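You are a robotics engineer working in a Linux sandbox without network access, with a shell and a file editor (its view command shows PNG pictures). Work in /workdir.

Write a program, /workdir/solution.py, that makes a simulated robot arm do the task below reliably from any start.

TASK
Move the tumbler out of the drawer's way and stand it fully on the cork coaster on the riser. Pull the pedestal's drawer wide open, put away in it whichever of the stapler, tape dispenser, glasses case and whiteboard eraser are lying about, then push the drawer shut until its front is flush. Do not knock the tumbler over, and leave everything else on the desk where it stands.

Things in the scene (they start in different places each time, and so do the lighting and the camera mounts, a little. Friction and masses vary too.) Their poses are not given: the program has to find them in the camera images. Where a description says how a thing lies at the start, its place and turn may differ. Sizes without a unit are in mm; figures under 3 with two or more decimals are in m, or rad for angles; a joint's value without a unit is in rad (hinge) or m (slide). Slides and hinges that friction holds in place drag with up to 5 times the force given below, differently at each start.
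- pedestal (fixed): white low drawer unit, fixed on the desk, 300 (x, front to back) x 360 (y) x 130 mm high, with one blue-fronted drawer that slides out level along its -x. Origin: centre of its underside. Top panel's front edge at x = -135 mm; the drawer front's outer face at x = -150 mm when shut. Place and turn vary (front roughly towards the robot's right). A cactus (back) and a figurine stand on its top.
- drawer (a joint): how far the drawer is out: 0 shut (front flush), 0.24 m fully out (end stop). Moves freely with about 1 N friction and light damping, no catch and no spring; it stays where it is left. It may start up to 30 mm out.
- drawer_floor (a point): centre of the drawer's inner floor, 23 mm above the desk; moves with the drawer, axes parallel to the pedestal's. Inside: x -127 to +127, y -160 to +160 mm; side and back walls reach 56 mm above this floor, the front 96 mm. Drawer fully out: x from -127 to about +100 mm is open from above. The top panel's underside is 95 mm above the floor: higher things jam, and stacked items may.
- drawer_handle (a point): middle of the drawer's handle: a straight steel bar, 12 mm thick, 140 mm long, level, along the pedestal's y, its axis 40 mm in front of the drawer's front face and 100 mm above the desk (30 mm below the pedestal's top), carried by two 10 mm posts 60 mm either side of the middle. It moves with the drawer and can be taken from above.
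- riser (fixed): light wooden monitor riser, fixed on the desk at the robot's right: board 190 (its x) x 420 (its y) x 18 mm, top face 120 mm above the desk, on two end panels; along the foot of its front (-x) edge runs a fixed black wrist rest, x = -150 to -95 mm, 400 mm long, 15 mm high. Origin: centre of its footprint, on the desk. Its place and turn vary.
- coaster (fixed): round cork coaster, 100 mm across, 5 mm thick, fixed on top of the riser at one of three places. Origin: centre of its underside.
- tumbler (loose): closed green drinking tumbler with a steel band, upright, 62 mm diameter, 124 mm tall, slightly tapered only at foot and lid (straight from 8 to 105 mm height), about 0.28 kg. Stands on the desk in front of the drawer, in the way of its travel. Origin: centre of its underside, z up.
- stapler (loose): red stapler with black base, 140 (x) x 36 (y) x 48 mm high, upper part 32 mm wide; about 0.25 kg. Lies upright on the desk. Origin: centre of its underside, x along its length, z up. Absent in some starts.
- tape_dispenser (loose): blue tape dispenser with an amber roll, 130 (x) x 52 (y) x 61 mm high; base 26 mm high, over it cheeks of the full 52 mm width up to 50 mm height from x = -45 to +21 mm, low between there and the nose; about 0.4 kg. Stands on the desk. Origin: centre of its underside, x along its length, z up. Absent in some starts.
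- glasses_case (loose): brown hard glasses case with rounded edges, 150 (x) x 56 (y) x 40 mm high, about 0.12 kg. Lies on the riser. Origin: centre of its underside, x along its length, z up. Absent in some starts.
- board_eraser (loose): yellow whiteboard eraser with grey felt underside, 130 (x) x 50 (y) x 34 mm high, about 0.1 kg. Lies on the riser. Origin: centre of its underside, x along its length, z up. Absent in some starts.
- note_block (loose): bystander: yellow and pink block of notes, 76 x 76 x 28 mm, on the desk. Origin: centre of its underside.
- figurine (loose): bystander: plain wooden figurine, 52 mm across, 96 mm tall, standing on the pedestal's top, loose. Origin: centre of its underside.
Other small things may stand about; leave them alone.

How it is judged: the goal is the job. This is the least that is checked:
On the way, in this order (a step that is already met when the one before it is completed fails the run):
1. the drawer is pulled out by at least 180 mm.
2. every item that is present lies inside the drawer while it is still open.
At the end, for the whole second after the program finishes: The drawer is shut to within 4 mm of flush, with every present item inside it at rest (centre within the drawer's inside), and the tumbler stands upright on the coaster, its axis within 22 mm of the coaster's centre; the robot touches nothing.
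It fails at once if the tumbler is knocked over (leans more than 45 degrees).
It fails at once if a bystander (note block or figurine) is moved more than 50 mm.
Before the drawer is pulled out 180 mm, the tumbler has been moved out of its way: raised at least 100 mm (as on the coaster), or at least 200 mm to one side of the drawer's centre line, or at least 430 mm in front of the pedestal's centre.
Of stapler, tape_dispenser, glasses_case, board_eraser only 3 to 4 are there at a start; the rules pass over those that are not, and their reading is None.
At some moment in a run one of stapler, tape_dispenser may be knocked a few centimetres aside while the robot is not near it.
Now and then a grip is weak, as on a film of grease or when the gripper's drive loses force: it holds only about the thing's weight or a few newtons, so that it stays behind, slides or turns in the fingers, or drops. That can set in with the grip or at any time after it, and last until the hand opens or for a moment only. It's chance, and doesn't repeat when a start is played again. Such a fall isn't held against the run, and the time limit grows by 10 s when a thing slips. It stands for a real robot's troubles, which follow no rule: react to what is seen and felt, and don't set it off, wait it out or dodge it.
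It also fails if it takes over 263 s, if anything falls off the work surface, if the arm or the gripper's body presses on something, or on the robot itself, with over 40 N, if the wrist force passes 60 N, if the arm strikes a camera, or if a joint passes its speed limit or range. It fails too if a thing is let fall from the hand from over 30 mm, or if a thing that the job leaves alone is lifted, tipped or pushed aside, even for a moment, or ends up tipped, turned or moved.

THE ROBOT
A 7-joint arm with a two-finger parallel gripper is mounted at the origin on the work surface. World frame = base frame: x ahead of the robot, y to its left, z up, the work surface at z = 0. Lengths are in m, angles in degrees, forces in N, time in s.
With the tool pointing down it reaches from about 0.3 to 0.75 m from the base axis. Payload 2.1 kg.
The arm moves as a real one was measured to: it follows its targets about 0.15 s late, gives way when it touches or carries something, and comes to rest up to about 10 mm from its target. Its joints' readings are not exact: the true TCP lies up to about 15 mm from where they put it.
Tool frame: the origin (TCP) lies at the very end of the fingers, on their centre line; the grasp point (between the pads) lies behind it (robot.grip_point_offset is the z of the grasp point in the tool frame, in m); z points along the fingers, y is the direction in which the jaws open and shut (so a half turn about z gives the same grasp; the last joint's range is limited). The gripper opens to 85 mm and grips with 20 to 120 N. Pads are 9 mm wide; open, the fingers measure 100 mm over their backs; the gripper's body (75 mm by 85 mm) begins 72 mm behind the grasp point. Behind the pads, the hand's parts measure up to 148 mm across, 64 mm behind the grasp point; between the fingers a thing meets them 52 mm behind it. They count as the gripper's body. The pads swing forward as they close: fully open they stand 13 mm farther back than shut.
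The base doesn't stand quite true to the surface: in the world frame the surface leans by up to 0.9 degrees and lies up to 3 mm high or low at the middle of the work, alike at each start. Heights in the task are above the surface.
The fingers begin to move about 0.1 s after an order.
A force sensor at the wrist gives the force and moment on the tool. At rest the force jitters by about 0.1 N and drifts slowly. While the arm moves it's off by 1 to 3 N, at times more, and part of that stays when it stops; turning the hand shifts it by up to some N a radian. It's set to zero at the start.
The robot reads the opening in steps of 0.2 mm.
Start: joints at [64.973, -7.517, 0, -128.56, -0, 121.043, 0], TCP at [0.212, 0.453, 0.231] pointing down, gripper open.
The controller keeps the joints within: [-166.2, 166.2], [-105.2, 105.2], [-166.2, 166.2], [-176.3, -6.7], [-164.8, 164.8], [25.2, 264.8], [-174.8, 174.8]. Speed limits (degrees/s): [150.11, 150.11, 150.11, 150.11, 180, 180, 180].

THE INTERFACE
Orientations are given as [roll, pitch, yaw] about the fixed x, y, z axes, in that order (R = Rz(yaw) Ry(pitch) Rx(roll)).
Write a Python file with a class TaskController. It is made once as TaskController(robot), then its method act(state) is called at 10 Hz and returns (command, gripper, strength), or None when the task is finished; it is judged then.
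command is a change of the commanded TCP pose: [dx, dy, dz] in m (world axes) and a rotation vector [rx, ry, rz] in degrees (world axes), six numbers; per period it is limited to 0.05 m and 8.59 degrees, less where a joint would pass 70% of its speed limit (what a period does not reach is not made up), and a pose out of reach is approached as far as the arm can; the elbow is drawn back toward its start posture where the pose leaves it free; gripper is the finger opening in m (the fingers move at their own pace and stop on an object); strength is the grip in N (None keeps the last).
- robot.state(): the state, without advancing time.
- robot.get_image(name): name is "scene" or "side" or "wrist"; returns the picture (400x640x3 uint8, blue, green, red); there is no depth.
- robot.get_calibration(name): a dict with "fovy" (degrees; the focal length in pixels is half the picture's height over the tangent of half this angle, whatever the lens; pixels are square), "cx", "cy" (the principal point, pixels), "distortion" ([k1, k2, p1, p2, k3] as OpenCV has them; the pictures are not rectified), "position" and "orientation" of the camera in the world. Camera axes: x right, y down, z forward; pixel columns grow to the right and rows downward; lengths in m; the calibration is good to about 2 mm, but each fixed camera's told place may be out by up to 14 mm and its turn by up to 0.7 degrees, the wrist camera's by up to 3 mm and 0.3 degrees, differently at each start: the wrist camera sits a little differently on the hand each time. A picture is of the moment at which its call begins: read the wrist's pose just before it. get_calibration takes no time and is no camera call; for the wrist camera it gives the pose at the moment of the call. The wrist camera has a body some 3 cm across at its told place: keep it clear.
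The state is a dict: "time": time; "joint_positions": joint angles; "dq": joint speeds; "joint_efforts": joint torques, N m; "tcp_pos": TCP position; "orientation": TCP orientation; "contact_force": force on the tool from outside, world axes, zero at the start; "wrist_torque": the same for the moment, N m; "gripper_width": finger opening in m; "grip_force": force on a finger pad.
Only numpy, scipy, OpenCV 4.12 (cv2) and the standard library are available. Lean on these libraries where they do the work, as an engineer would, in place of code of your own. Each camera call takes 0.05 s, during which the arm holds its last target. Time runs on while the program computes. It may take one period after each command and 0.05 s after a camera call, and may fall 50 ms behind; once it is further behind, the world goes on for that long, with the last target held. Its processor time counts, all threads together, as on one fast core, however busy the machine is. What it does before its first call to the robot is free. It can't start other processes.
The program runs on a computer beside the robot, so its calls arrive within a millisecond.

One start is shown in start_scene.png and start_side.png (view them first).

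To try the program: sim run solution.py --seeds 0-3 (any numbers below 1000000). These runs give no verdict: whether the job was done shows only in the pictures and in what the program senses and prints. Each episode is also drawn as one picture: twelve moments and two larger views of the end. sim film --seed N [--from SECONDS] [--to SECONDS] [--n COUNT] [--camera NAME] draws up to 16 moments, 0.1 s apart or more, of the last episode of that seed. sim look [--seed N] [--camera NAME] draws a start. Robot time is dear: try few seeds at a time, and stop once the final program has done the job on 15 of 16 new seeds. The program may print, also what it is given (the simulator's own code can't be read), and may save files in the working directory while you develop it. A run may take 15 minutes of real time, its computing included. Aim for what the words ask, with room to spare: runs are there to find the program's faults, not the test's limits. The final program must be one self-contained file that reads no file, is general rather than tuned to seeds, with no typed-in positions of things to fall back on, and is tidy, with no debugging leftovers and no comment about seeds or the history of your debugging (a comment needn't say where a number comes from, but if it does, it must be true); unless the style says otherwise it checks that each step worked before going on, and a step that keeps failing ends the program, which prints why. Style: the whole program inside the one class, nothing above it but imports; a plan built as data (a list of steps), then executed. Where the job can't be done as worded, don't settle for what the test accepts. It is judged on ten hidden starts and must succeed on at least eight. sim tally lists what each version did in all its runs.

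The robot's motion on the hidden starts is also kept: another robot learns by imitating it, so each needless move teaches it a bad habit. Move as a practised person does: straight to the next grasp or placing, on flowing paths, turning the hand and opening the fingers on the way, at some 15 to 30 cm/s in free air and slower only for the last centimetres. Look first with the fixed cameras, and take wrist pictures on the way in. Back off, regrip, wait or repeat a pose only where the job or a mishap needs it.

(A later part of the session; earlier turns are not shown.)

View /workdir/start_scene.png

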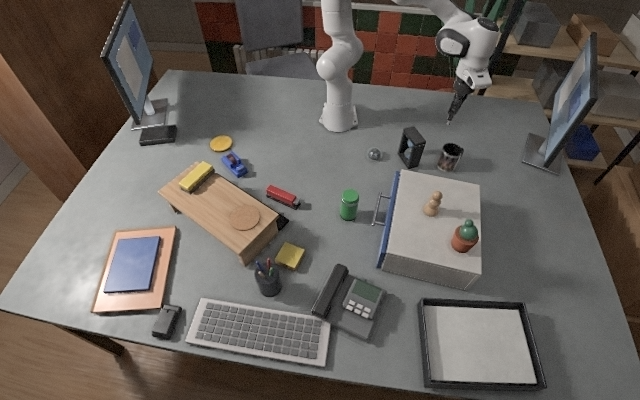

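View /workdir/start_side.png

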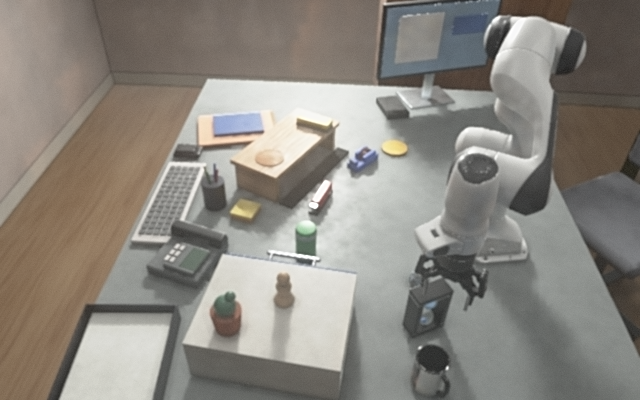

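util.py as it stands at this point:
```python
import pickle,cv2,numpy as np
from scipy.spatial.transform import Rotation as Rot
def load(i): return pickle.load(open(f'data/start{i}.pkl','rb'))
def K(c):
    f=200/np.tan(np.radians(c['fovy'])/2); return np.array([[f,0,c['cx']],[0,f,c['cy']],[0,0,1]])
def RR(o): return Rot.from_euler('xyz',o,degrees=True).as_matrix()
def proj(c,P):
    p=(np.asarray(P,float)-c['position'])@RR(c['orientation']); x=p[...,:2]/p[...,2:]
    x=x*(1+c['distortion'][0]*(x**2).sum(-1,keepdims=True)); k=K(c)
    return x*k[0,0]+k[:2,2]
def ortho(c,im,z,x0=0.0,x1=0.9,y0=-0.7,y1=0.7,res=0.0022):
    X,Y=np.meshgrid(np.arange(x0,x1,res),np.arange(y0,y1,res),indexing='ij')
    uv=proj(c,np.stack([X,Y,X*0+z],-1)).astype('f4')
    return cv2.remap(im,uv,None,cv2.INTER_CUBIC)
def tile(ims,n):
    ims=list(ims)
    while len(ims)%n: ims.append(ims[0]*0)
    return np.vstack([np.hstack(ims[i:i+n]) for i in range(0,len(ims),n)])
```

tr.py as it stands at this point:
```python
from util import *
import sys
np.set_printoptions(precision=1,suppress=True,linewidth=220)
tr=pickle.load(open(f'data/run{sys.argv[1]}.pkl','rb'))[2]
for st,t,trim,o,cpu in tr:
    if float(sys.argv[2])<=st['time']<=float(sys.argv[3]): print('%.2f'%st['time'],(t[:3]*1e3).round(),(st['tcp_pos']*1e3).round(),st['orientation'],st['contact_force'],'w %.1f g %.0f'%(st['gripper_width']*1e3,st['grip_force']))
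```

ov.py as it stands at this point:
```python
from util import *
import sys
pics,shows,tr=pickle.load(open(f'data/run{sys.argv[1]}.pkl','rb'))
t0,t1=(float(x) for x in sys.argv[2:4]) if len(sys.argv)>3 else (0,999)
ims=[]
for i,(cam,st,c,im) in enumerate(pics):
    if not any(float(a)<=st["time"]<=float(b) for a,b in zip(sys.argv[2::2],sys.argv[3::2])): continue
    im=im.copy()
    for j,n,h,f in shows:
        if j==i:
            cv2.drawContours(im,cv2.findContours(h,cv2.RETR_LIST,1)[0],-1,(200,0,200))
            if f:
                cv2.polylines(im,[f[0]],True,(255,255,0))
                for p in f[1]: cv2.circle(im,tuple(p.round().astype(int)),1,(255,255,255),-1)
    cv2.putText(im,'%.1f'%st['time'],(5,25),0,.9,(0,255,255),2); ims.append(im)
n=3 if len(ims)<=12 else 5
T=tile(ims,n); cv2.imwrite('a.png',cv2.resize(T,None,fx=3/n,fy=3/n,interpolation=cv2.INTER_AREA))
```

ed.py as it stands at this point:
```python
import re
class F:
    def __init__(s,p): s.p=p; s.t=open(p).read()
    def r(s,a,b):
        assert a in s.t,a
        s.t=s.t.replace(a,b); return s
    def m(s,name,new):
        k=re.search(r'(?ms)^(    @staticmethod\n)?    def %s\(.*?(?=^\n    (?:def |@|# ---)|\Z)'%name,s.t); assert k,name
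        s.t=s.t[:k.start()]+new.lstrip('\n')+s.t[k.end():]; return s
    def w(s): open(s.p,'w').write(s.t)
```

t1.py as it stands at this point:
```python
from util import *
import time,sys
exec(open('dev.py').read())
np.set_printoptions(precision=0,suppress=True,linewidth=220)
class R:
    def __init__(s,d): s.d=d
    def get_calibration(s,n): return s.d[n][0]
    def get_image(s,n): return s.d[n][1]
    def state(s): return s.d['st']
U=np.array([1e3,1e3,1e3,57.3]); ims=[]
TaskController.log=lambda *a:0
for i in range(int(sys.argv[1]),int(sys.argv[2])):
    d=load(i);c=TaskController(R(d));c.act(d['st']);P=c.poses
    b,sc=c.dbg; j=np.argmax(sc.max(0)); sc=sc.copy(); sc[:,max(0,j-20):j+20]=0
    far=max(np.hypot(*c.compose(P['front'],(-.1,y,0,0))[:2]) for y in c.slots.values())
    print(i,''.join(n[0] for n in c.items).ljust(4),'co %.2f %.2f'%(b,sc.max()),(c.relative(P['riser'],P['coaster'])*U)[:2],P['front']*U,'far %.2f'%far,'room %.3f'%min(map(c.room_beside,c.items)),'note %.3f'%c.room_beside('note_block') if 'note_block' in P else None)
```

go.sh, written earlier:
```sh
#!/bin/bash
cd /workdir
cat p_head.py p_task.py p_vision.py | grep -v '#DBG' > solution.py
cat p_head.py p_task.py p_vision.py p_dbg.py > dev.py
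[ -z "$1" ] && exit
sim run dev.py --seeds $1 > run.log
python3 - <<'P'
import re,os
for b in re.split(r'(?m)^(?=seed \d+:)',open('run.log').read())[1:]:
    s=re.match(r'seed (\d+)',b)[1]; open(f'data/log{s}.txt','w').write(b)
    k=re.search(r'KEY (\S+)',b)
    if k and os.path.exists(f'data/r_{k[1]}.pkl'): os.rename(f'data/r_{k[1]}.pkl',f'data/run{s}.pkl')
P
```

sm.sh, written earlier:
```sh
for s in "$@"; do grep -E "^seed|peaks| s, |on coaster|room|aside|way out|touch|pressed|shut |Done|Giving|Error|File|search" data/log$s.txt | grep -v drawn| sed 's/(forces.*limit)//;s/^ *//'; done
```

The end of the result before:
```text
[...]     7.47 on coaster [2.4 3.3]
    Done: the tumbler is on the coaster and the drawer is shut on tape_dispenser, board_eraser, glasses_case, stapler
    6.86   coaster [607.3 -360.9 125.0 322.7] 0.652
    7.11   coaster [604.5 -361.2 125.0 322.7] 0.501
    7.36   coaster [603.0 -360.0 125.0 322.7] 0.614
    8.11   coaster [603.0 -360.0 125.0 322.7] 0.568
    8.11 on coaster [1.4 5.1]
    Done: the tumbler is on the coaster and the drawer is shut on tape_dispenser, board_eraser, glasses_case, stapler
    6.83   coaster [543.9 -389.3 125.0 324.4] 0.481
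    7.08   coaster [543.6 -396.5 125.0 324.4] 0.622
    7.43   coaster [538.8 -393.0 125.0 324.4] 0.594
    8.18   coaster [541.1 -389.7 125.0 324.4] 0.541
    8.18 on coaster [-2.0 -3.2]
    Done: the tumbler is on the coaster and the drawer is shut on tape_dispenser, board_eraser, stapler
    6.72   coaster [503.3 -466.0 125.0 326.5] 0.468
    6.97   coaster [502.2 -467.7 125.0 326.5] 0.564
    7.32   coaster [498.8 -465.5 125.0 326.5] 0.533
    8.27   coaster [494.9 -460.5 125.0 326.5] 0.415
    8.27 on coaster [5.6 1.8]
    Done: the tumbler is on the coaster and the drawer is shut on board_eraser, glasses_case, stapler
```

```bash
cd /workdir; python3 - <<'E'
from util import *
o=[]
for s,t in((16,14.2),(45,16.8),(60,14.8)):
    pics=pickle.load(open(f'data/run{s}.pkl','rb'))[0]
    o+=[cv2.resize(pics[0][3][100:300,140:460],None,fx=2,fy=2),min(pics,key=lambda p:abs(p[1]['time']-t))[3],pics[-4][3]]
o+=[load(85)[c][1] for c in('scene','side')]+[load(47)['scene'][1]]
cv2.imwrite('a.png',cv2.resize(tile(o,3),None,fx=.85,fy=.85))
E
cat > p_inj.py <<'E'

    _act2 = act
    def act(self, state):
        out = self._act2(state)
        if not hasattr(self, '_rng'): self._rng = np.random.default_rng(int(self._pics[0][2]['position'][0] * 1e6)); self._when = {n: self._rng.uniform(.15, 1.0) for n in self._rng.choice(self.items, 2, replace=False)}; self._k = 0
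        L = self.load
        if L and L.name in self._when and self.drawer_out > .15:
            tot = np.linalg.norm(self.compose(self.poses['front'], (.13, self.slots[L.name], 0, 0))[:2] - L.taken_at[:2])
            if np.linalg.norm(state['tcp_pos'][:2] - L.taken_at[:2]) > self._when[L.name] * tot:
                print('%.1f s, INJECT' % state['time'], L.name, round(self._when.pop(L.name), 2), state['tcp_pos'].round(3)); self._k = 2; self._w = L.width + .008
        if self._k and out: self._k -= 1; return out[0], self._w, out[2]
        return out
E
sed -i 's/p_dbg.py > dev.py/p_dbg.py $2 > dev.py/' go.sh; ./go.sh 5,7,13,14 p_inj.py; bash sm.sh 5 7 13 14
```

View /workdir/a.png

```text
seed 5: ran (68.32 s, 0.22 s of it while the program computed)
peaks : {'wrist_N': 15.71, 'joint_speed': 0.44}
7.77 touch True [2.9 -0.0 7.5 0.2] 0.000
8.12 on coaster [0.0 3.7]
12.82 room 0.267 0.235 True
23.0 s, INJECT glasses_case 0.94 [0.565 0.096 0.283]
23.7 s, put_away glasses_case: the glasses_case slipped from the fingers
24.22 search wrist 0.023 [567.0 172.8 23.0 131.4] 0.954
28.37 touch True [1.0 -0.1 13.3 -1.8] 0.000
35.3 s, INJECT board_eraser 0.97 [0.499 0.112 0.149]
35.9 s, put_away board_eraser: the board_eraser slipped from the fingers
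36.42 search wrist 0.023 [480.9 141.3 23.0 89.7] 0.976
40.72 touch True [-0.4 -0.2 0.2 0.3] 0.000
48.92 touch True [-0.1 0.4 -4.3 0.0] 0.000
56.02 touch True [-0.6 0.4 -1.5 -0.1] 0.000
60.67 shut True 0.225 0.024
60.7 s, shut_drawer: the drawer is not flush
66.97 shut True 0.003 0.000
Done: the tumbler is on the coaster and the drawer is shut on tape_dispenser, board_eraser, glasses_case, stapler
seed 7: ran (63.07 s, 0.22 s of it while the program computed)
peaks : {'wrist_N': 17.63, 'joint_speed': 0.49}
7.75 touch True [2.8 -0.1 7.0 0.2] 0.000
8.10 on coaster [2.3 4.9]
13.00 room 0.335 0.235 True
20.1 s, put_away glasses_case: the grip on the glasses_case is weak
26.90 touch True [-0.8 -0.1 -3.3 0.2] 0.000
36.10 touch True [-0.5 -0.2 -1.1 0.1] 0.000
42.0 s, INJECT stapler 0.42 [ 0.468 -0.072  0.197]
42.5 s, put_away stapler: the stapler slipped from the fingers
43.05 search wrist 0.000 [508.5 -55.7 0.0 79.3] 0.931
45.50 way out [-32.0 -8.0 0.0]
48.80 touch True [-1.0 -0.7 -1.3 0.1] 0.000
54.2 s, INJECT tape_dispenser 0.68 [0.436 0.109 0.163]
54.45 touch True [17.1 -50.6 120.6 -3.5] 0.000
54.8 s, put_away tape_dispenser: the tape_dispenser slipped from the fingers
55.30 search wrist 0.023 [418.8 176.2 23.0 84.8] 0.979
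61.70 shut True -0.001 0.000
Done: the tumbler is on the coaster and the drawer is shut on tape_dispenser, board_eraser, glasses_case, stapler
seed 13: stopped at 40.89 s: the force at the wrist passed 60 N (40.89 s, 0.17 s of it while the program computed)
peaks : {'wrist_N': 61.18, 'joint_speed': 0.61}
7.57 touch True [3.7 -0.3 6.6 -0.1] 0.000
7.92 on coaster [2.0 7.4]
12.62 room 0.273 0.235 True
21.4 s, INJECT board_eraser 0.44 [ 0.503 -0.223  0.305]
21.9 s, put_away board_eraser: the board_eraser slipped from the fingers
22.42 search wrist 0.000 [582.9 -179.8 0.0 37.7] 0.441
24.3 s, put_away board_eraser: the hand met something on its way down to the board_eraser
24.82 search wrist 0.000 [572.4 -172.2 0.0 39.5] 0.454
31.02 touch True [-1.3 -0.6 0.5 -0.0] 0.000
36.6 s, INJECT glasses_case 0.28 [ 0.641 -0.174  0.178]
37.2 s, put_away glasses_case: the glasses_case slipped from the fingers
37.77 search wrist 0.000 [578.7 -89.1 0.0 34.1] 0.916
39.4 s, put_away glasses_case: the hand met something on its way down to the glasses_case
39.97 search wrist 0.000 [577.2 -83.7 0.0 34.2] 0.958
seed 14: ran (77.86 s, 0.16 s of it while the program computed)
peaks : {'wrist_N': 23.83, 'joint_speed': 0.49}
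8.36 touch True [2.7 -0.2 7.1 0.1] 0.000
8.71 on coaster [4.1 6.7]
13.71 room 0.329 0.235 True
24.36 touch True [-0.3 -1.3 -1.2 0.5] 0.000
33.16 touch True [-0.6 -0.5 -1.2 0.3] 0.000
38.5 s, INJECT stapler 0.21 [ 0.474 -0.102  0.198]
39.0 s, put_away stapler: the stapler slipped from the fingers
39.51 search wrist 0.000 [465.8 -51.4 0.0 9.8] 0.855
46.56 touch True [-0.6 -1.7 -0.7 0.1] 0.000
51.9 s, INJECT tape_dispenser 0.42 [ 0.419 -0.004  0.165]
52.31 touch True [-32.7 -68.5 135.6 -15.2] 0.000
52.4 s, put_away tape_dispenser: the tape_dispenser slipped from the fingers
52.96 search wrist 0.023 [430.8 122.2 23.0 111.1] 0.697
53.9 s, put_away tape_dispenser: the hand met something on its way down to the tape_dispenser
54.46 search wrist 0.023 [424.5 107.8 23.0 76.6] 0.709
59.66 shut True 0.069 0.021
59.7 s, shut_drawer: the drawer is not flush
63.76 shut True 0.068 0.022
63.8 s, shut_drawer: the drawer is not flush
67.76 shut True 0.066 0.022
67.8 s, shut_drawer: the drawer is not flush
71.96 shut True 0.064 0.021
72.0 s, shut_drawer: the drawer is not flush
76.16 shut True 0.063 0.022
76.2 s, shut_drawer: the drawer is not flush
Giving up: shut_drawer failed 5 times, for the reasons above
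```

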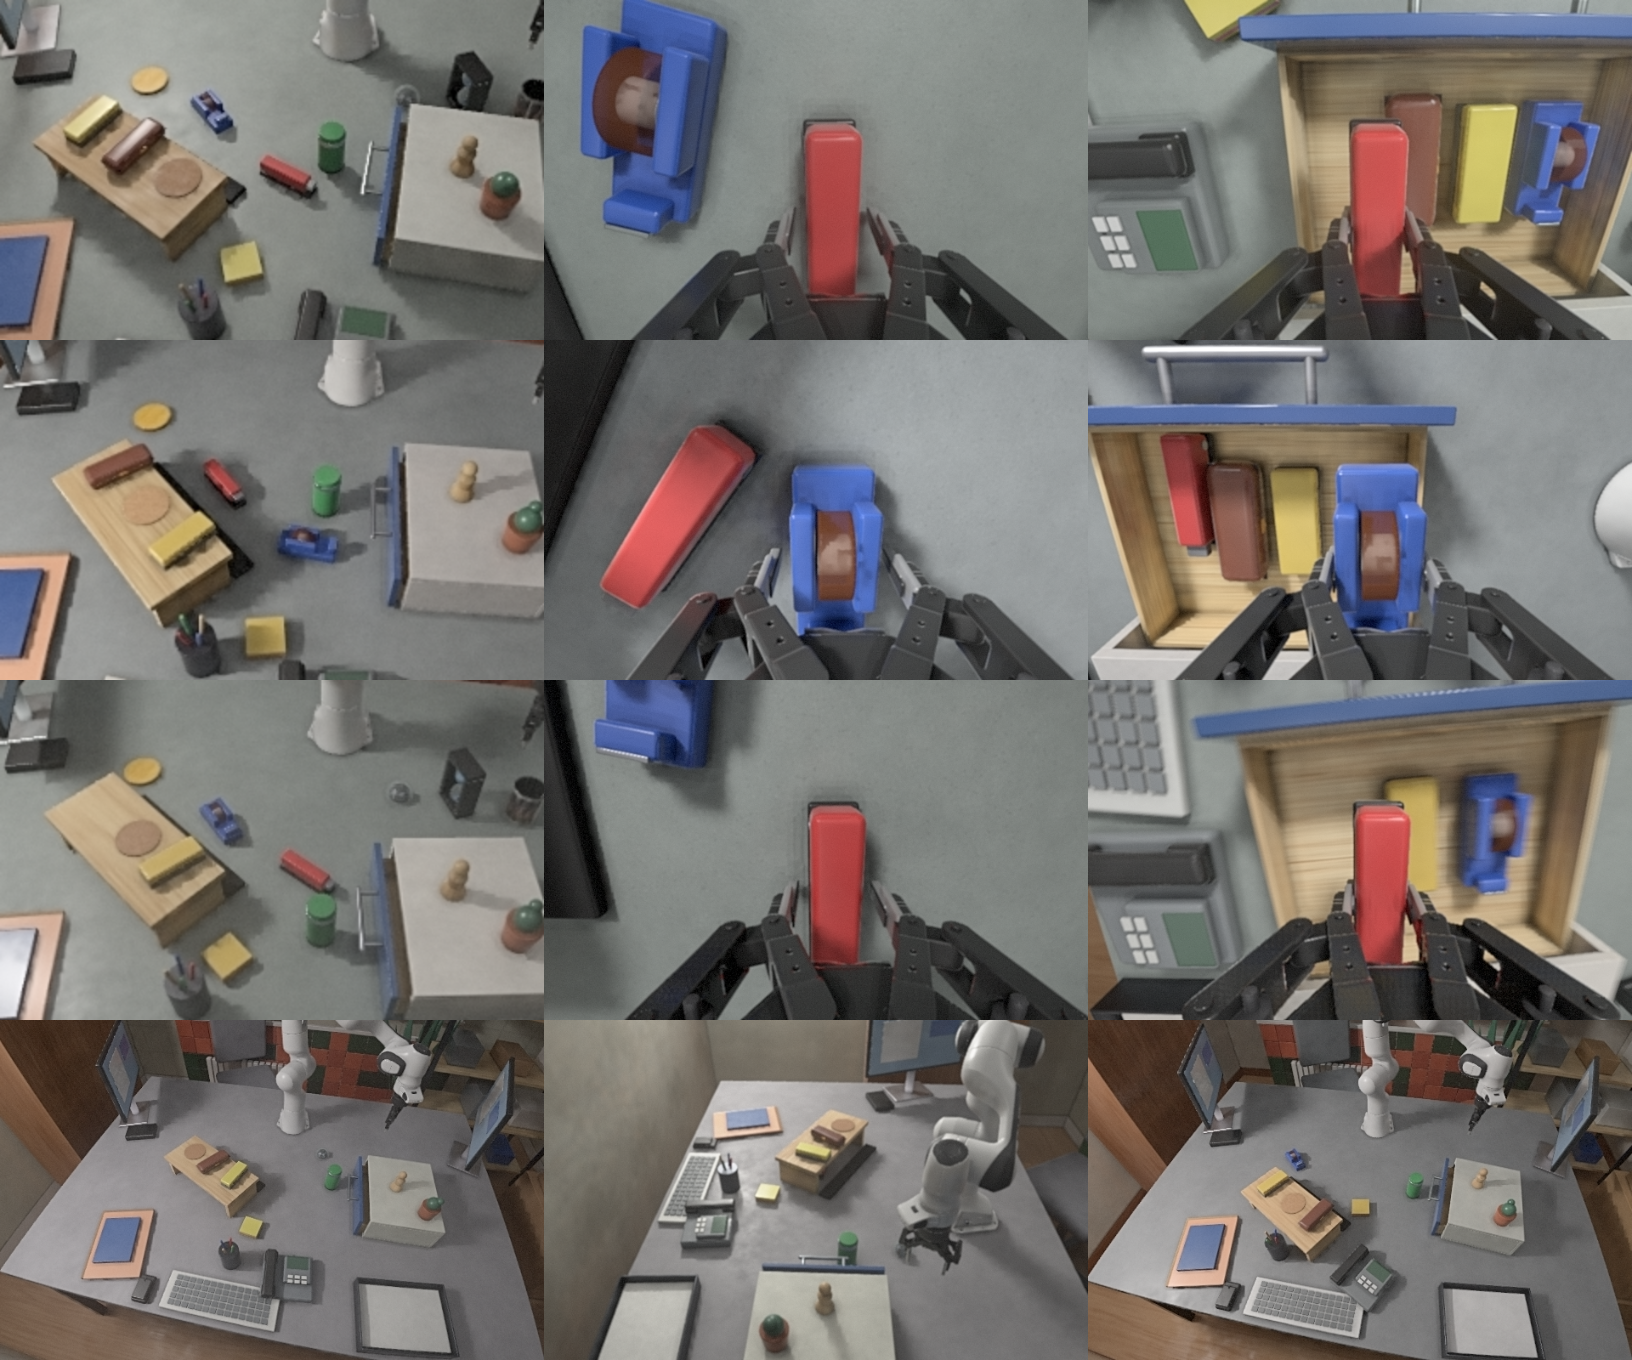

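```bash
cd /workdir; awk '$1>22 && $1<25 || $1>37' data/log13.txt | grep -E "grasp|route|KEY"; awk '$1>52.5 && $1<56' data/log14.txt | grep -E "grasp|route|track"; python3 tr.py 5 58.7 59.4; sim film --seed 13 --from 22.4 --to 24.4 --n 4 --camera wrist; sim film --seed 13 --from 37.8 --to 40.8 --n 8 --camera wrist; python3 ov.py 14 52.7 54.5;cp a.png c1.png; python3 ov.py 5 24 24.2 28.3 28.7 36.2 36.4; python3 - <<'E'
import cv2,glob,os,numpy as np
f=sorted(glob.glob('pics/part*_13.png'),key=os.path.getmtime)+['c1.png','a.png'];I=[cv2.imread(x) for x in f]
cv2.imwrite('a.png',np.vstack([cv2.resize(i,None,fx=1500/i.shape[1],fy=1500/i.shape[1]) for i in I]))
E
```

View /workdir/a.png

```text
    22.42 route 1 0.308 0.000 -0.003
    23.67    grasp [582.4 -167.7 7.4 38.5 22.9] 0.085 0.007
    24.02    grasp [581.9 -166.3 7.4 38.9 22.9] 0.085 0.008
    24.87 route 1 0.116 0.000 -0.003
    37.77 route 1 0.182 0.000 -0.003
    38.42    grasp [568.0 -95.8 6.2 34.1 -22.9] 0.085 -0.009
    38.77    grasp [566.8 -94.6 6.2 34.1 -22.9] 0.085 -0.011
    39.02    grasp [576.2 -85.7 6.2 34.1 -11.5] 0.085 -0.017
    40.02 route 1 0.097 0.000 -0.003
    40.67    grasp [577.5 -84.5 6.2 34.0 -11.5] 0.085 -0.018
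    52.96 route 1 0.172 0.000 -0.003
    53.11   track tape_dispenser [400.1 136.5 23.0 441.6] 0.808 33.798 67
    53.11    grasp [399.2 130.6 34.0 81.6 0.0] 0.085 0.023
    53.66   track tape_dispenser [419.4 131.7 23.0 808.2] 0.781 37.777 68
    53.66    grasp [419.2 125.7 34.0 88.2 0.0] 0.085 0.006
    54.46 route 1 0.167 0.000 -0.003
58.72 [520. -65.  82.] [518. -75.  84.] [-179.4    0.2   88.3] [-0.8 -1.2 -0.2] w 42.4 g 0
58.82 [521. -53.  82.] [517. -74.  82.] [-179.4    0.2   88.4] [-0.9 -1.4  0.5] w 42.4 g 0
58.92 [522. -36.  82.] [517. -68.  82.] [-179.5    0.    88.9] [-0.6 -1.7  0.2] w 42.4 g 0
59.02 [519. -57.  81.] [519. -57.  81.] [-179.7   -0.2   89.3] [ -2.9 -14.6   1.6] w 42.4 g 8
59.12 [519. -59.  82.] [520. -46.  81.] [-179.7   -0.2   89.1] [-0.1 -0.7  0.2] w 42.4 g 0
59.22 [519. -64.  87.] [520. -42.  81.] [-179.7   -0.3   89.1] [-0.2  2.4  0.4] w 42.4 g 0
59.32 [519. -69.  99.] [519. -56.  81.] [-179.7   -0.2   88.1] [-0.7 -1.  -0.9] w 42.4 g 0
picture: /workdir/pics/part_1_13.png
picture: /workdir/pics/part_2_13.png
```

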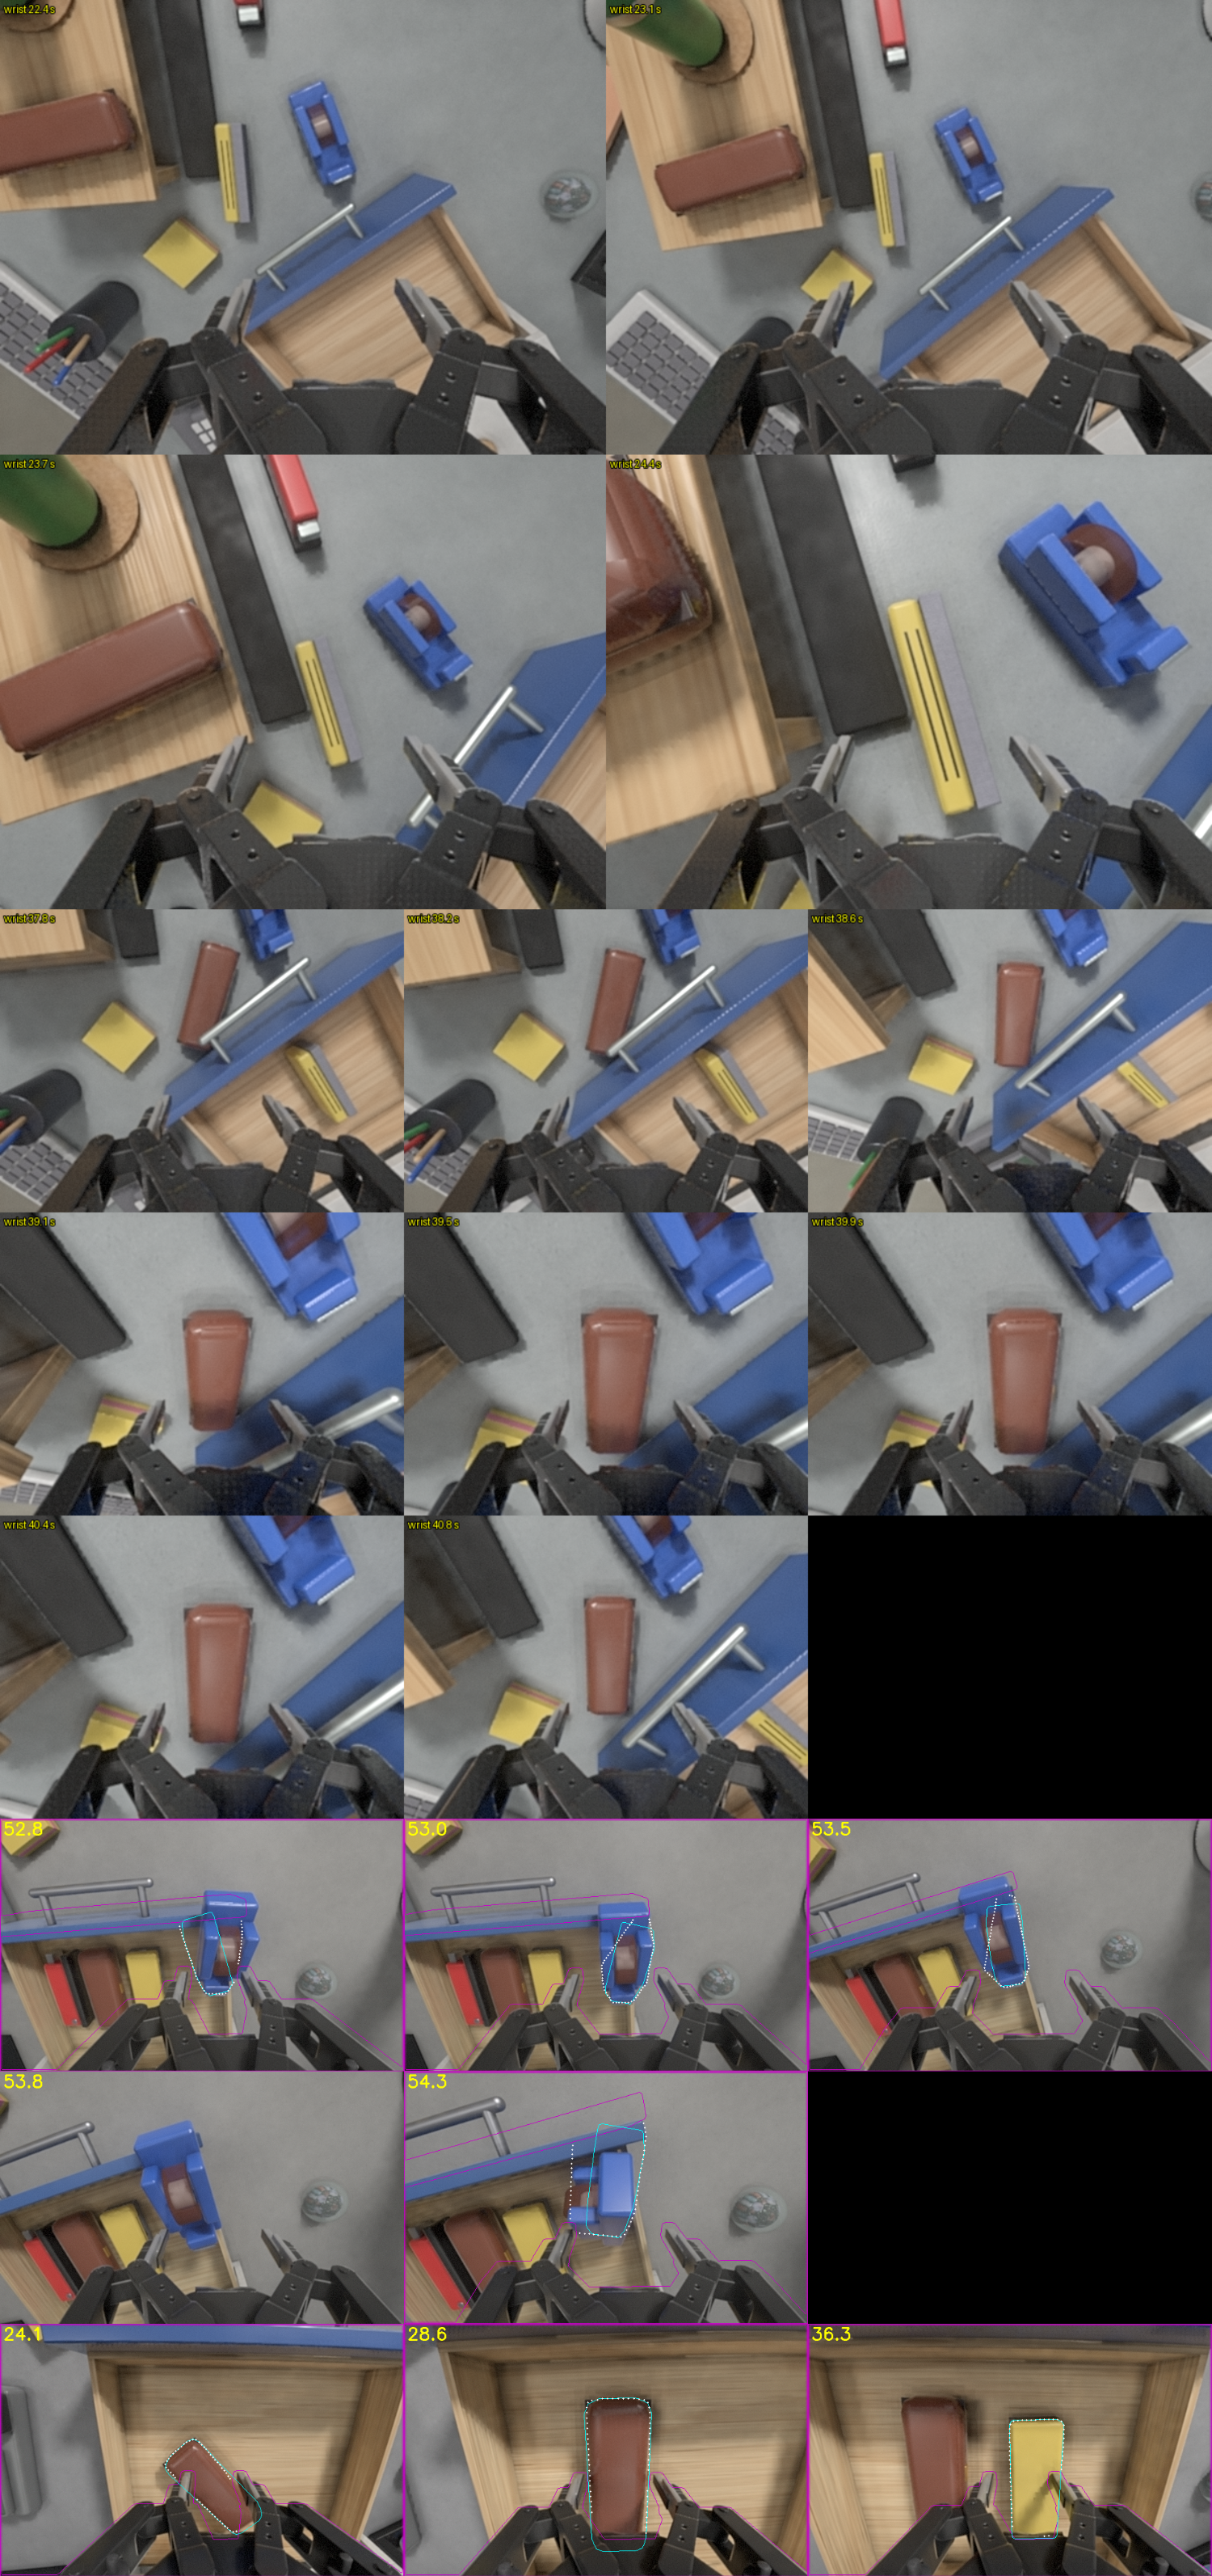

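```bash
cd /workdir; python3 - <<'E'
from ed import F
t=F('p_task.py')
t.m('choose_grasp','''
    def choose_grasp(self, name, near=None):
        """The hand pose and opening that take a thing with room to spare and little turning.

        With `near`, the hand stays the same way round as in that pose.
        """
        pose, (along, height), width = self.poses[name], self.GRIPS[name], self.SIZES[name][1]
        if name == "tumbler":
            # The camera is to lead the way to the coaster.
            away = pose - self.poses["coaster"]
            easy_yaw, shifts, leans = np.arctan2(away[1], away[0]), (0,), (0,)
            yaws = easy_yaw + np.radians(np.arange(-90, 91, 15)) if near is None else (near[3],)
        else:
            easy_yaw = (self.target[3] + np.arctan2(self.drawer_axis[1], self.drawer_axis[0])) / 2
            shifts = 0.012 * (np.arange(-2, 2) if name == "tape_dispenser" else np.arange(-3, 4))
            leans = 0.2 * np.arange(-2, 3)
            yaws = (pose[3], pose[3] + np.pi) if near is None else (near[3] + self.wrap(pose[3] - near[3], np.pi),)
        options = []
        for margin, yaw, shift, lean in itertools.product((0.03, 0.016), yaws, shifts, leans):
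            place = self.placed(pose, np.array([along + shift, 0, height - self.pad_retreat(width)]))
            hand = self.hand_pose(np.append(place, yaw), lean)
            twisted = abs(hand[3] - np.arctan2(hand[1], hand[0])) > 2.5
            cost = 0.002 * abs(hand[3] - easy_yaw) + 0.25 * abs(shift) + 0.012 * abs(lean) - 0.2 * margin + twisted
            opening = min(width + margin + 0.02 * (name in self.strayed), self.FULL_OPENING)
            options.append(SimpleNamespace(hand=hand, opening=opening, cost=cost))
        blocks, best = self.obstacles(name), None
        for option in sorted(options, key=lambda option: option.cost):
            if best and option.cost >= best.cost:
                break
            option.body = self.placed(option.hand, self.hand_points(option.opening))
            option.room = self.clearance(option.body, blocks).min()
            option.cost += max(0.012 - option.room, 0) + 2 * max(0.004 - option.room, 0)
            best = option if not best or option.cost < best.cost else best
        return best

    def hemmed_in(self, name, grasp):
        """Whether the open drawer leaves no room for a grasp of an item on the desk."""
        ahead = self.relative(self.poses["front"], self.poses[name])[0] < 0 and self.drawer_out > 0.1
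        return ahead and self.clearance(grasp.body, self.front_blocks()).min() < 0.002
''')
t.r('''            self.opening = better.opening
''','''            if self.hemmed_in(name, better):
                raise self.Mishap("the drawer leaves no room for the hand")
            self.opening, self.careful = better.opening, better.room < 0.008 or name in self.strayed
''')
t.r('''            self.lost.add(name)
            raise
''','''            self.lost.add(name)
            raise
        finally:
            self.careful = False
''')
t.r('''        if not self.lies_well(name):
''','''        if not self.load and not self.in_drawer(name):
            yield from self.make_room(name)
        if self.drawer_out < self.LEAST_OPEN - 0.015:
            yield from self.open_drawer()
        if self.load or not self.lies_well(name):
''')
t.r('''    def in_drawer(''','''    def make_room(self, name):
        """If an item has come to lie too close to the open drawer, push that in a little and shift the item."""
        if self.poses[name][2] < self.DRAWER_FLOOR and name not in self.strayed:
            self.track(self.snap("scene"), name, settled=True)
        if self.hemmed_in(name, self.choose_grasp(name)):
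            yield from self.push_drawer(self.drawer_out - 0.08)
            yield from self.move_aside(name)

    def in_drawer(''')
t.r("self.track(view, other)","self.track(view, other, settled=True)")
t.m('track','''
    def track(self, view, name, reach=0.08, settled=False):
        """Update a loose thing's pose from a view; returns how well it matched, 0 if too little was seen.

        A `settled` thing's pose is changed only if it has plainly moved.
        """
        view, pose = self.without_lookalikes(view, name), self.poses[name]
        if name == "tumbler":
            blob = self.patch_at(view, name, pose, reach)
            found = blob and self.fit(name, blob, pose, (0.03, 0.03, 0, 0))
        else:
            found = self.find_item(view, name, pose, (reach, reach))
        self.log("  track", name, *((found.pose, found.score, found.cost, len(found.blob.edge), "MOVED" * bool(np.linalg.norm((found.pose - pose)[:2]) > .028 and name != "tumbler")) if found else ()))  #DBG
        self.show(view, name, found)  #DBG
        least_score, least_edge = (0.7, 48) if settled else (0.35, 30)
        if not found or found.score < least_score or len(found.blob.edge) < least_edge:
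            return 0.0
        if not settled or np.linalg.norm((found.pose - pose)[:2]) > 0.014:
            self.poses[name] = found.pose
        return found.score
''')
t.r('''        rim = self.placed(self.poses[name], self.underside(name))
        if not self.in_drawer(name) or self.clearance(rim, self.obstacles(name)).min() < -0.008:
''','''        if not self.in_drawer(name) or self.track(self.snap("wrist"), name) < 0.82:
            return False
        if self.clearance(self.placed(self.poses[name], self.underside(name)), self.obstacles(name)).min() < -0.008:
''')
t.m('shut_drawer','''
    def shut_drawer(self):
        """Push the drawer in until it stops, withdraw, and see that its front is flush."""
        stopped = yield from self.push_drawer(-0.025)
        left = self.drawer_out
        back = self.target - np.r_[0.02 * self.drawer_axis, 0, 0]
        yield from self.follow(self.curve(self.target, back, back + (0, 0, 0.14, 0, 0), 20))
        view = self.snap("wrist")
        gap = self.drawer_gap(view, 0.04) if self.track_front(view) else None
        self.log("shut", stopped, left, gap)  #DBG
        if not stopped or (left > 0.012 if gap is None else gap > 0.003):
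            raise self.Mishap("the drawer is not flush")
''')
t.m('slide_drawer','''
    def push_drawer(self, out):
        """Push the handle with the fingertips until the drawer is `out` that far; returns whether it met a stop."""
        def start():
            return self.hand_pose(self.compose(self.poses["front"], (-lead - run_up, 0, 0.082, 0)))

        def look(view):
            self.track_front(view)
            return start()

        lead, run_up = self.HANDLE_OUT + 0.0105, 0.018
        yield from self.travel(start(), look, (0.12,), opening=min(self.opening, 0.07))
        return (yield from self.slide_drawer(self.drawer_out + run_up - out, lead, max(0.007 - out, 0)))

    def slide_drawer(self, distance, lead, creep=0.0):
        """Move the hand along the drawer's travel, `lead` ahead of its front; returns whether it met a stop."""
        def resisted():
            places.append(self.state["tcp_pos"] @ inward)
            stalled = len(places) > 6 and abs(places[-1] - places[-2]) < 0.002
            return np.sign(distance) * (calm - self.state["contact_force"]) @ inward > (13 if stalled else 28)

        front, inward = self.poses["front"], self.drawer_axis
        calm, places = self.state["contact_force"], []
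        free = 1.0 if distance > 0 else np.pad(np.outer(inward, inward), (0, 3))
        path = np.linspace(self.target, self.target + np.r_[distance * inward, 0, 0], 60)
        stopped = yield from self.follow(path, speed=0.18, creep=creep, until=resisted, free=free)
        yield from self.pause(1 if stopped else 2)
        moved = (self.state["tcp_pos"] - front[:3]) @ inward + lead
        self.move_front(front + np.append(moved * inward, 0))
        self.log("slid", stopped, self.drawer_out)  #DBG
        return stopped
''')
t.r(", self.HANDLE_OUT, creep=0.0, force=20.0)",", self.HANDLE_OUT)")
t.r('''    def obstacles(''','''    def front_blocks(self):
        """Blocks round the drawer's front and its handle."""
        return [(self.poses["front"], (0, 0.023), (-0.18, 0.18), self.FRONT_TOP),
                (self.poses["front"], (-0.046, 0), (-0.07, 0.07), 0.106)]

    def obstacles(''').r('''[(front, (0, 0.023), (-0.18, 0.18), self.FRONT_TOP),
                  (front, (-0.046, 0), (-0.07, 0.07), 0.106),                 # handle
''','''[*self.front_blocks(),
''').r("blocks[:2]","self.front_blocks()")
t.r('''        across = np.linspace(-1, 1, 4)
        faces = [self.grid(0.038 * across, 0.043 * across, z) for z in (0.091, 0.15)]
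        faces.append(self.grid(0.02 * across - 0.082, 0.03 * across - 0.01, 0.153))
        return np.vstack(self.hand_parts(opening) + [face.reshape(-1, 3) for face in faces])
''','''        if opening not in self.hand_cache:
            across = np.linspace(-1, 1, 4)
            faces = [self.grid(0.038 * across, 0.043 * across, z) for z in (0.091, 0.12, 0.15)]
            faces.append(self.grid(0.02 * across - 0.082, 0.03 * across - 0.01, 0.153))
            self.hand_cache[opening] = np.vstack(self.hand_parts(opening) + [face.reshape(-1, 3) for face in faces])
        return self.hand_cache[opening]
''')
t.r('''        clock = 0.0
''','''        clock, pace = 0.0, 1.0
''').r('''            pace = 0.4 if astray > 0.01 and left < 0.08 + creep else 1.0
''','''            wary = (astray > 0.01 and left < 0.08 + creep) or (self.careful and 0.015 < left < 0.16)
            pace = (pace + (0.35 if wary else 1.0)) / 2
''')
t.r('''                view = self.without_lookalikes(self.snap(camera), name)
                yield from self.pause(1)
                level = self.poses[name][2]
''','''                view = self.snap(camera)
                yield from self.pause(1)
                if camera == "wrist" and self.drawer_out > 0.1:
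                    self.track_front(view)
                view, level = self.without_lookalikes(view, name), self.poses[name][2]
''')
t.r('''        steps = np.arange(-0.24, 0.25, 0.04)
        spots = [pose + (dx, dy, 0, turn) for dx, dy, turn in itertools.product(steps, steps, (-0.6, 0, 0.6))]
        best = min((spot for spot in spots if 0.33 < np.hypot(*spot[:2]) < 0.62), key=cost)
''','''        azimuths = np.arctan2(pose[1], pose[0]) + np.linspace(-1, 1, 21)
        best = min((np.array([radius * np.cos(azimuth), radius * np.sin(azimuth), pose[2], pose[3] + turn])
                    for radius in np.linspace(0.32, 0.52, 5) for azimuth in azimuths for turn in (-0.6, 0, 0.6)), key=cost)
''')
t.r("(-0.08, 0.42, 0, 0)","(-0.1, 0.36, 0, 0)").r("beside, (0.22, 0.18)","beside, (0.28, 0.24)")
t.r("            yield from self.pause(4)\n            return","            yield from self.pause(6)\n            return")
t.w()
F('p_head.py').r("        self.opening, self.strength =","        self.careful = False            # whether the hand is heading into a tight place\n        self.hand_cache = {}\n        self.opening, self.strength =").w()
E
./go.sh; python3 t1.py 0 100 | awk '{printf "%s:%s ",$1,$NF}'; ./go.sh 13,20,23 p_inj.py; bash sm.sh 13 20 23 | grep -v "touch True"
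```

```text
0:0.275 1:0.228 2:0.985 3:0.286 4:0.985 5:0.254 6:0.302 7:0.985 8:0.325 9:0.246 10:0.232 11:0.985 12:0.985 13:0.282 14:0.290 15:0.985 16:0.228 17:0.282 18:0.985 19:0.985 20:0.399 21:0.985 22:0.298 23:0.985 24:0.336 25:0.985 26:0.334 27:0.235 28:0.985 29:0.230 30:0.285 31:0.276 32:0.985 33:0.265 34:0.235 35:0.275 36:0.346 37:0.222 38:0.249 39:0.985 40:0.985 41:0.424 42:0.262 43:0.285 44:0.285 45:0.985 46:0.327 47:0.253 48:0.222 49:0.293 50:0.262 51:0.985 52:0.985 53:0.276 54:0.251 55:0.985 56:0.344 57:0.985 58:0.985 59:0.257 60:0.240 61:0.985 62:0.985 63:0.322 64:0.251 65:0.224 66:0.985 67:0.245 68:0.985 69:0.238 70:0.317 71:0.305 72:0.985 73:0.276 74:0.276 75:0.297 76:0.338 77:0.367 78:0.235 79:0.257 80:0.218 81:0.234 82:0.249 83:0.406 84:0.243 85:0.411 86:0.279 87:0.262 88:0.332 89:0.985 90:0.985 91:0.236 92:0.985 93:0.259 94:0.985 95:0.235 96:0.332 97:0.302 98:0.985 99:0.371 seed 13: stopped at 86.91 s: the program stopped with an error, or used up its computing time (86.91 s, 0.26 s of it while the program computed)
peaks : {'wrist_N': 19.17, 'joint_speed': 0.46}
7.91 on coaster [1.9 7.1]
12.61 room 0.273 0.235 True
21.3 s, INJECT board_eraser 0.44 [ 0.503 -0.223  0.305]
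21.8 s, put_away board_eraser: the board_eraser slipped from the fingers
22.51 search wrist 0.000 [583.5 -179.8 0.0 37.9] 0.438
25.1 s, put_away board_eraser: the hand met something on its way down to the board_eraser
25.81 search wrist 0.000 [575.2 -169.7 0.0 39.9] 0.448
38.6 s, INJECT glasses_case 0.28 [ 0.641 -0.175  0.178]
39.2 s, put_away glasses_case: the glasses_case slipped from the fingers
39.96 search wrist 0.000 [584.9 -78.9 0.0 25.6] 0.951
43.26 aside glasses_case [584.9 -78.9 0.0 25.6] [318.5 -188.4 0.0 60.0] 0.290
54.41 room 0.276 0.235 True
File "/workdir/dev.py", line 1238, in act
File "/workdir/dev.py", line 1233, in act
OSError: [Errno 27] File too large
86.91 shut True 0.004 0.000
Done: the tumbler is on the coaster and the drawer is shut on tape_dispenser, board_eraser, glasses_case, stapler
seed 20: ran (74.5 s, 0.2 s of it while the program computed)
peaks : {'wrist_N': 17.82, 'joint_speed': 0.41}
8.08 on coaster [-1.0 3.6]
13.08 room 0.422 0.235 True
42.2 s, INJECT stapler 0.64 [0.5   0.064 0.196]
42.7 s, put_away stapler: the stapler slipped from the fingers
43.43 search wrist 0.023 None None
43.58 search scene 0.023 [610.7 1.3 23.0 151.5] 0.695
57.8 s, INJECT tape_dispenser 0.21 [ 0.424 -0.064  0.162]
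58.3 s, put_away tape_dispenser: the tape_dispenser slipped from the fingers
59.03 search wrist 0.000 [445.3 12.4 0.0 87.3] 0.968
73.13 shut True 0.001 0.000
Done: the tumbler is on the coaster and the drawer is shut on tape_dispenser, board_eraser, glasses_case, stapler
seed 23: stopped at 60.97 s: the arm or the gripper's body pressed on something with over 40 N (gripper body on tape_dispenser_c1) (60.97 s, 0.13 s of it while the program computed)
peaks : {'wrist_N': 13.77, 'joint_speed': 0.44}
8.48 on coaster [5.9 3.4]
13.58 room 0.274 0.235 True
31.5 s, INJECT board_eraser 0.8 [0.463 0.119 0.178]
32.1 s, put_away board_eraser: the board_eraser slipped from the fingers
32.88 search wrist 0.023 [393.2 197.0 23.0 93.0] 0.452
36.6 s, put_away board_eraser: the grip on the board_eraser is weak
56.0 s, INJECT tape_dispenser 0.68 [0.379 0.118 0.164]
56.5 s, put_away tape_dispenser: the tape_dispenser slipped from the fingers
57.28 search wrist 0.023 [345.3 188.1 23.0 64.9] 0.880
```

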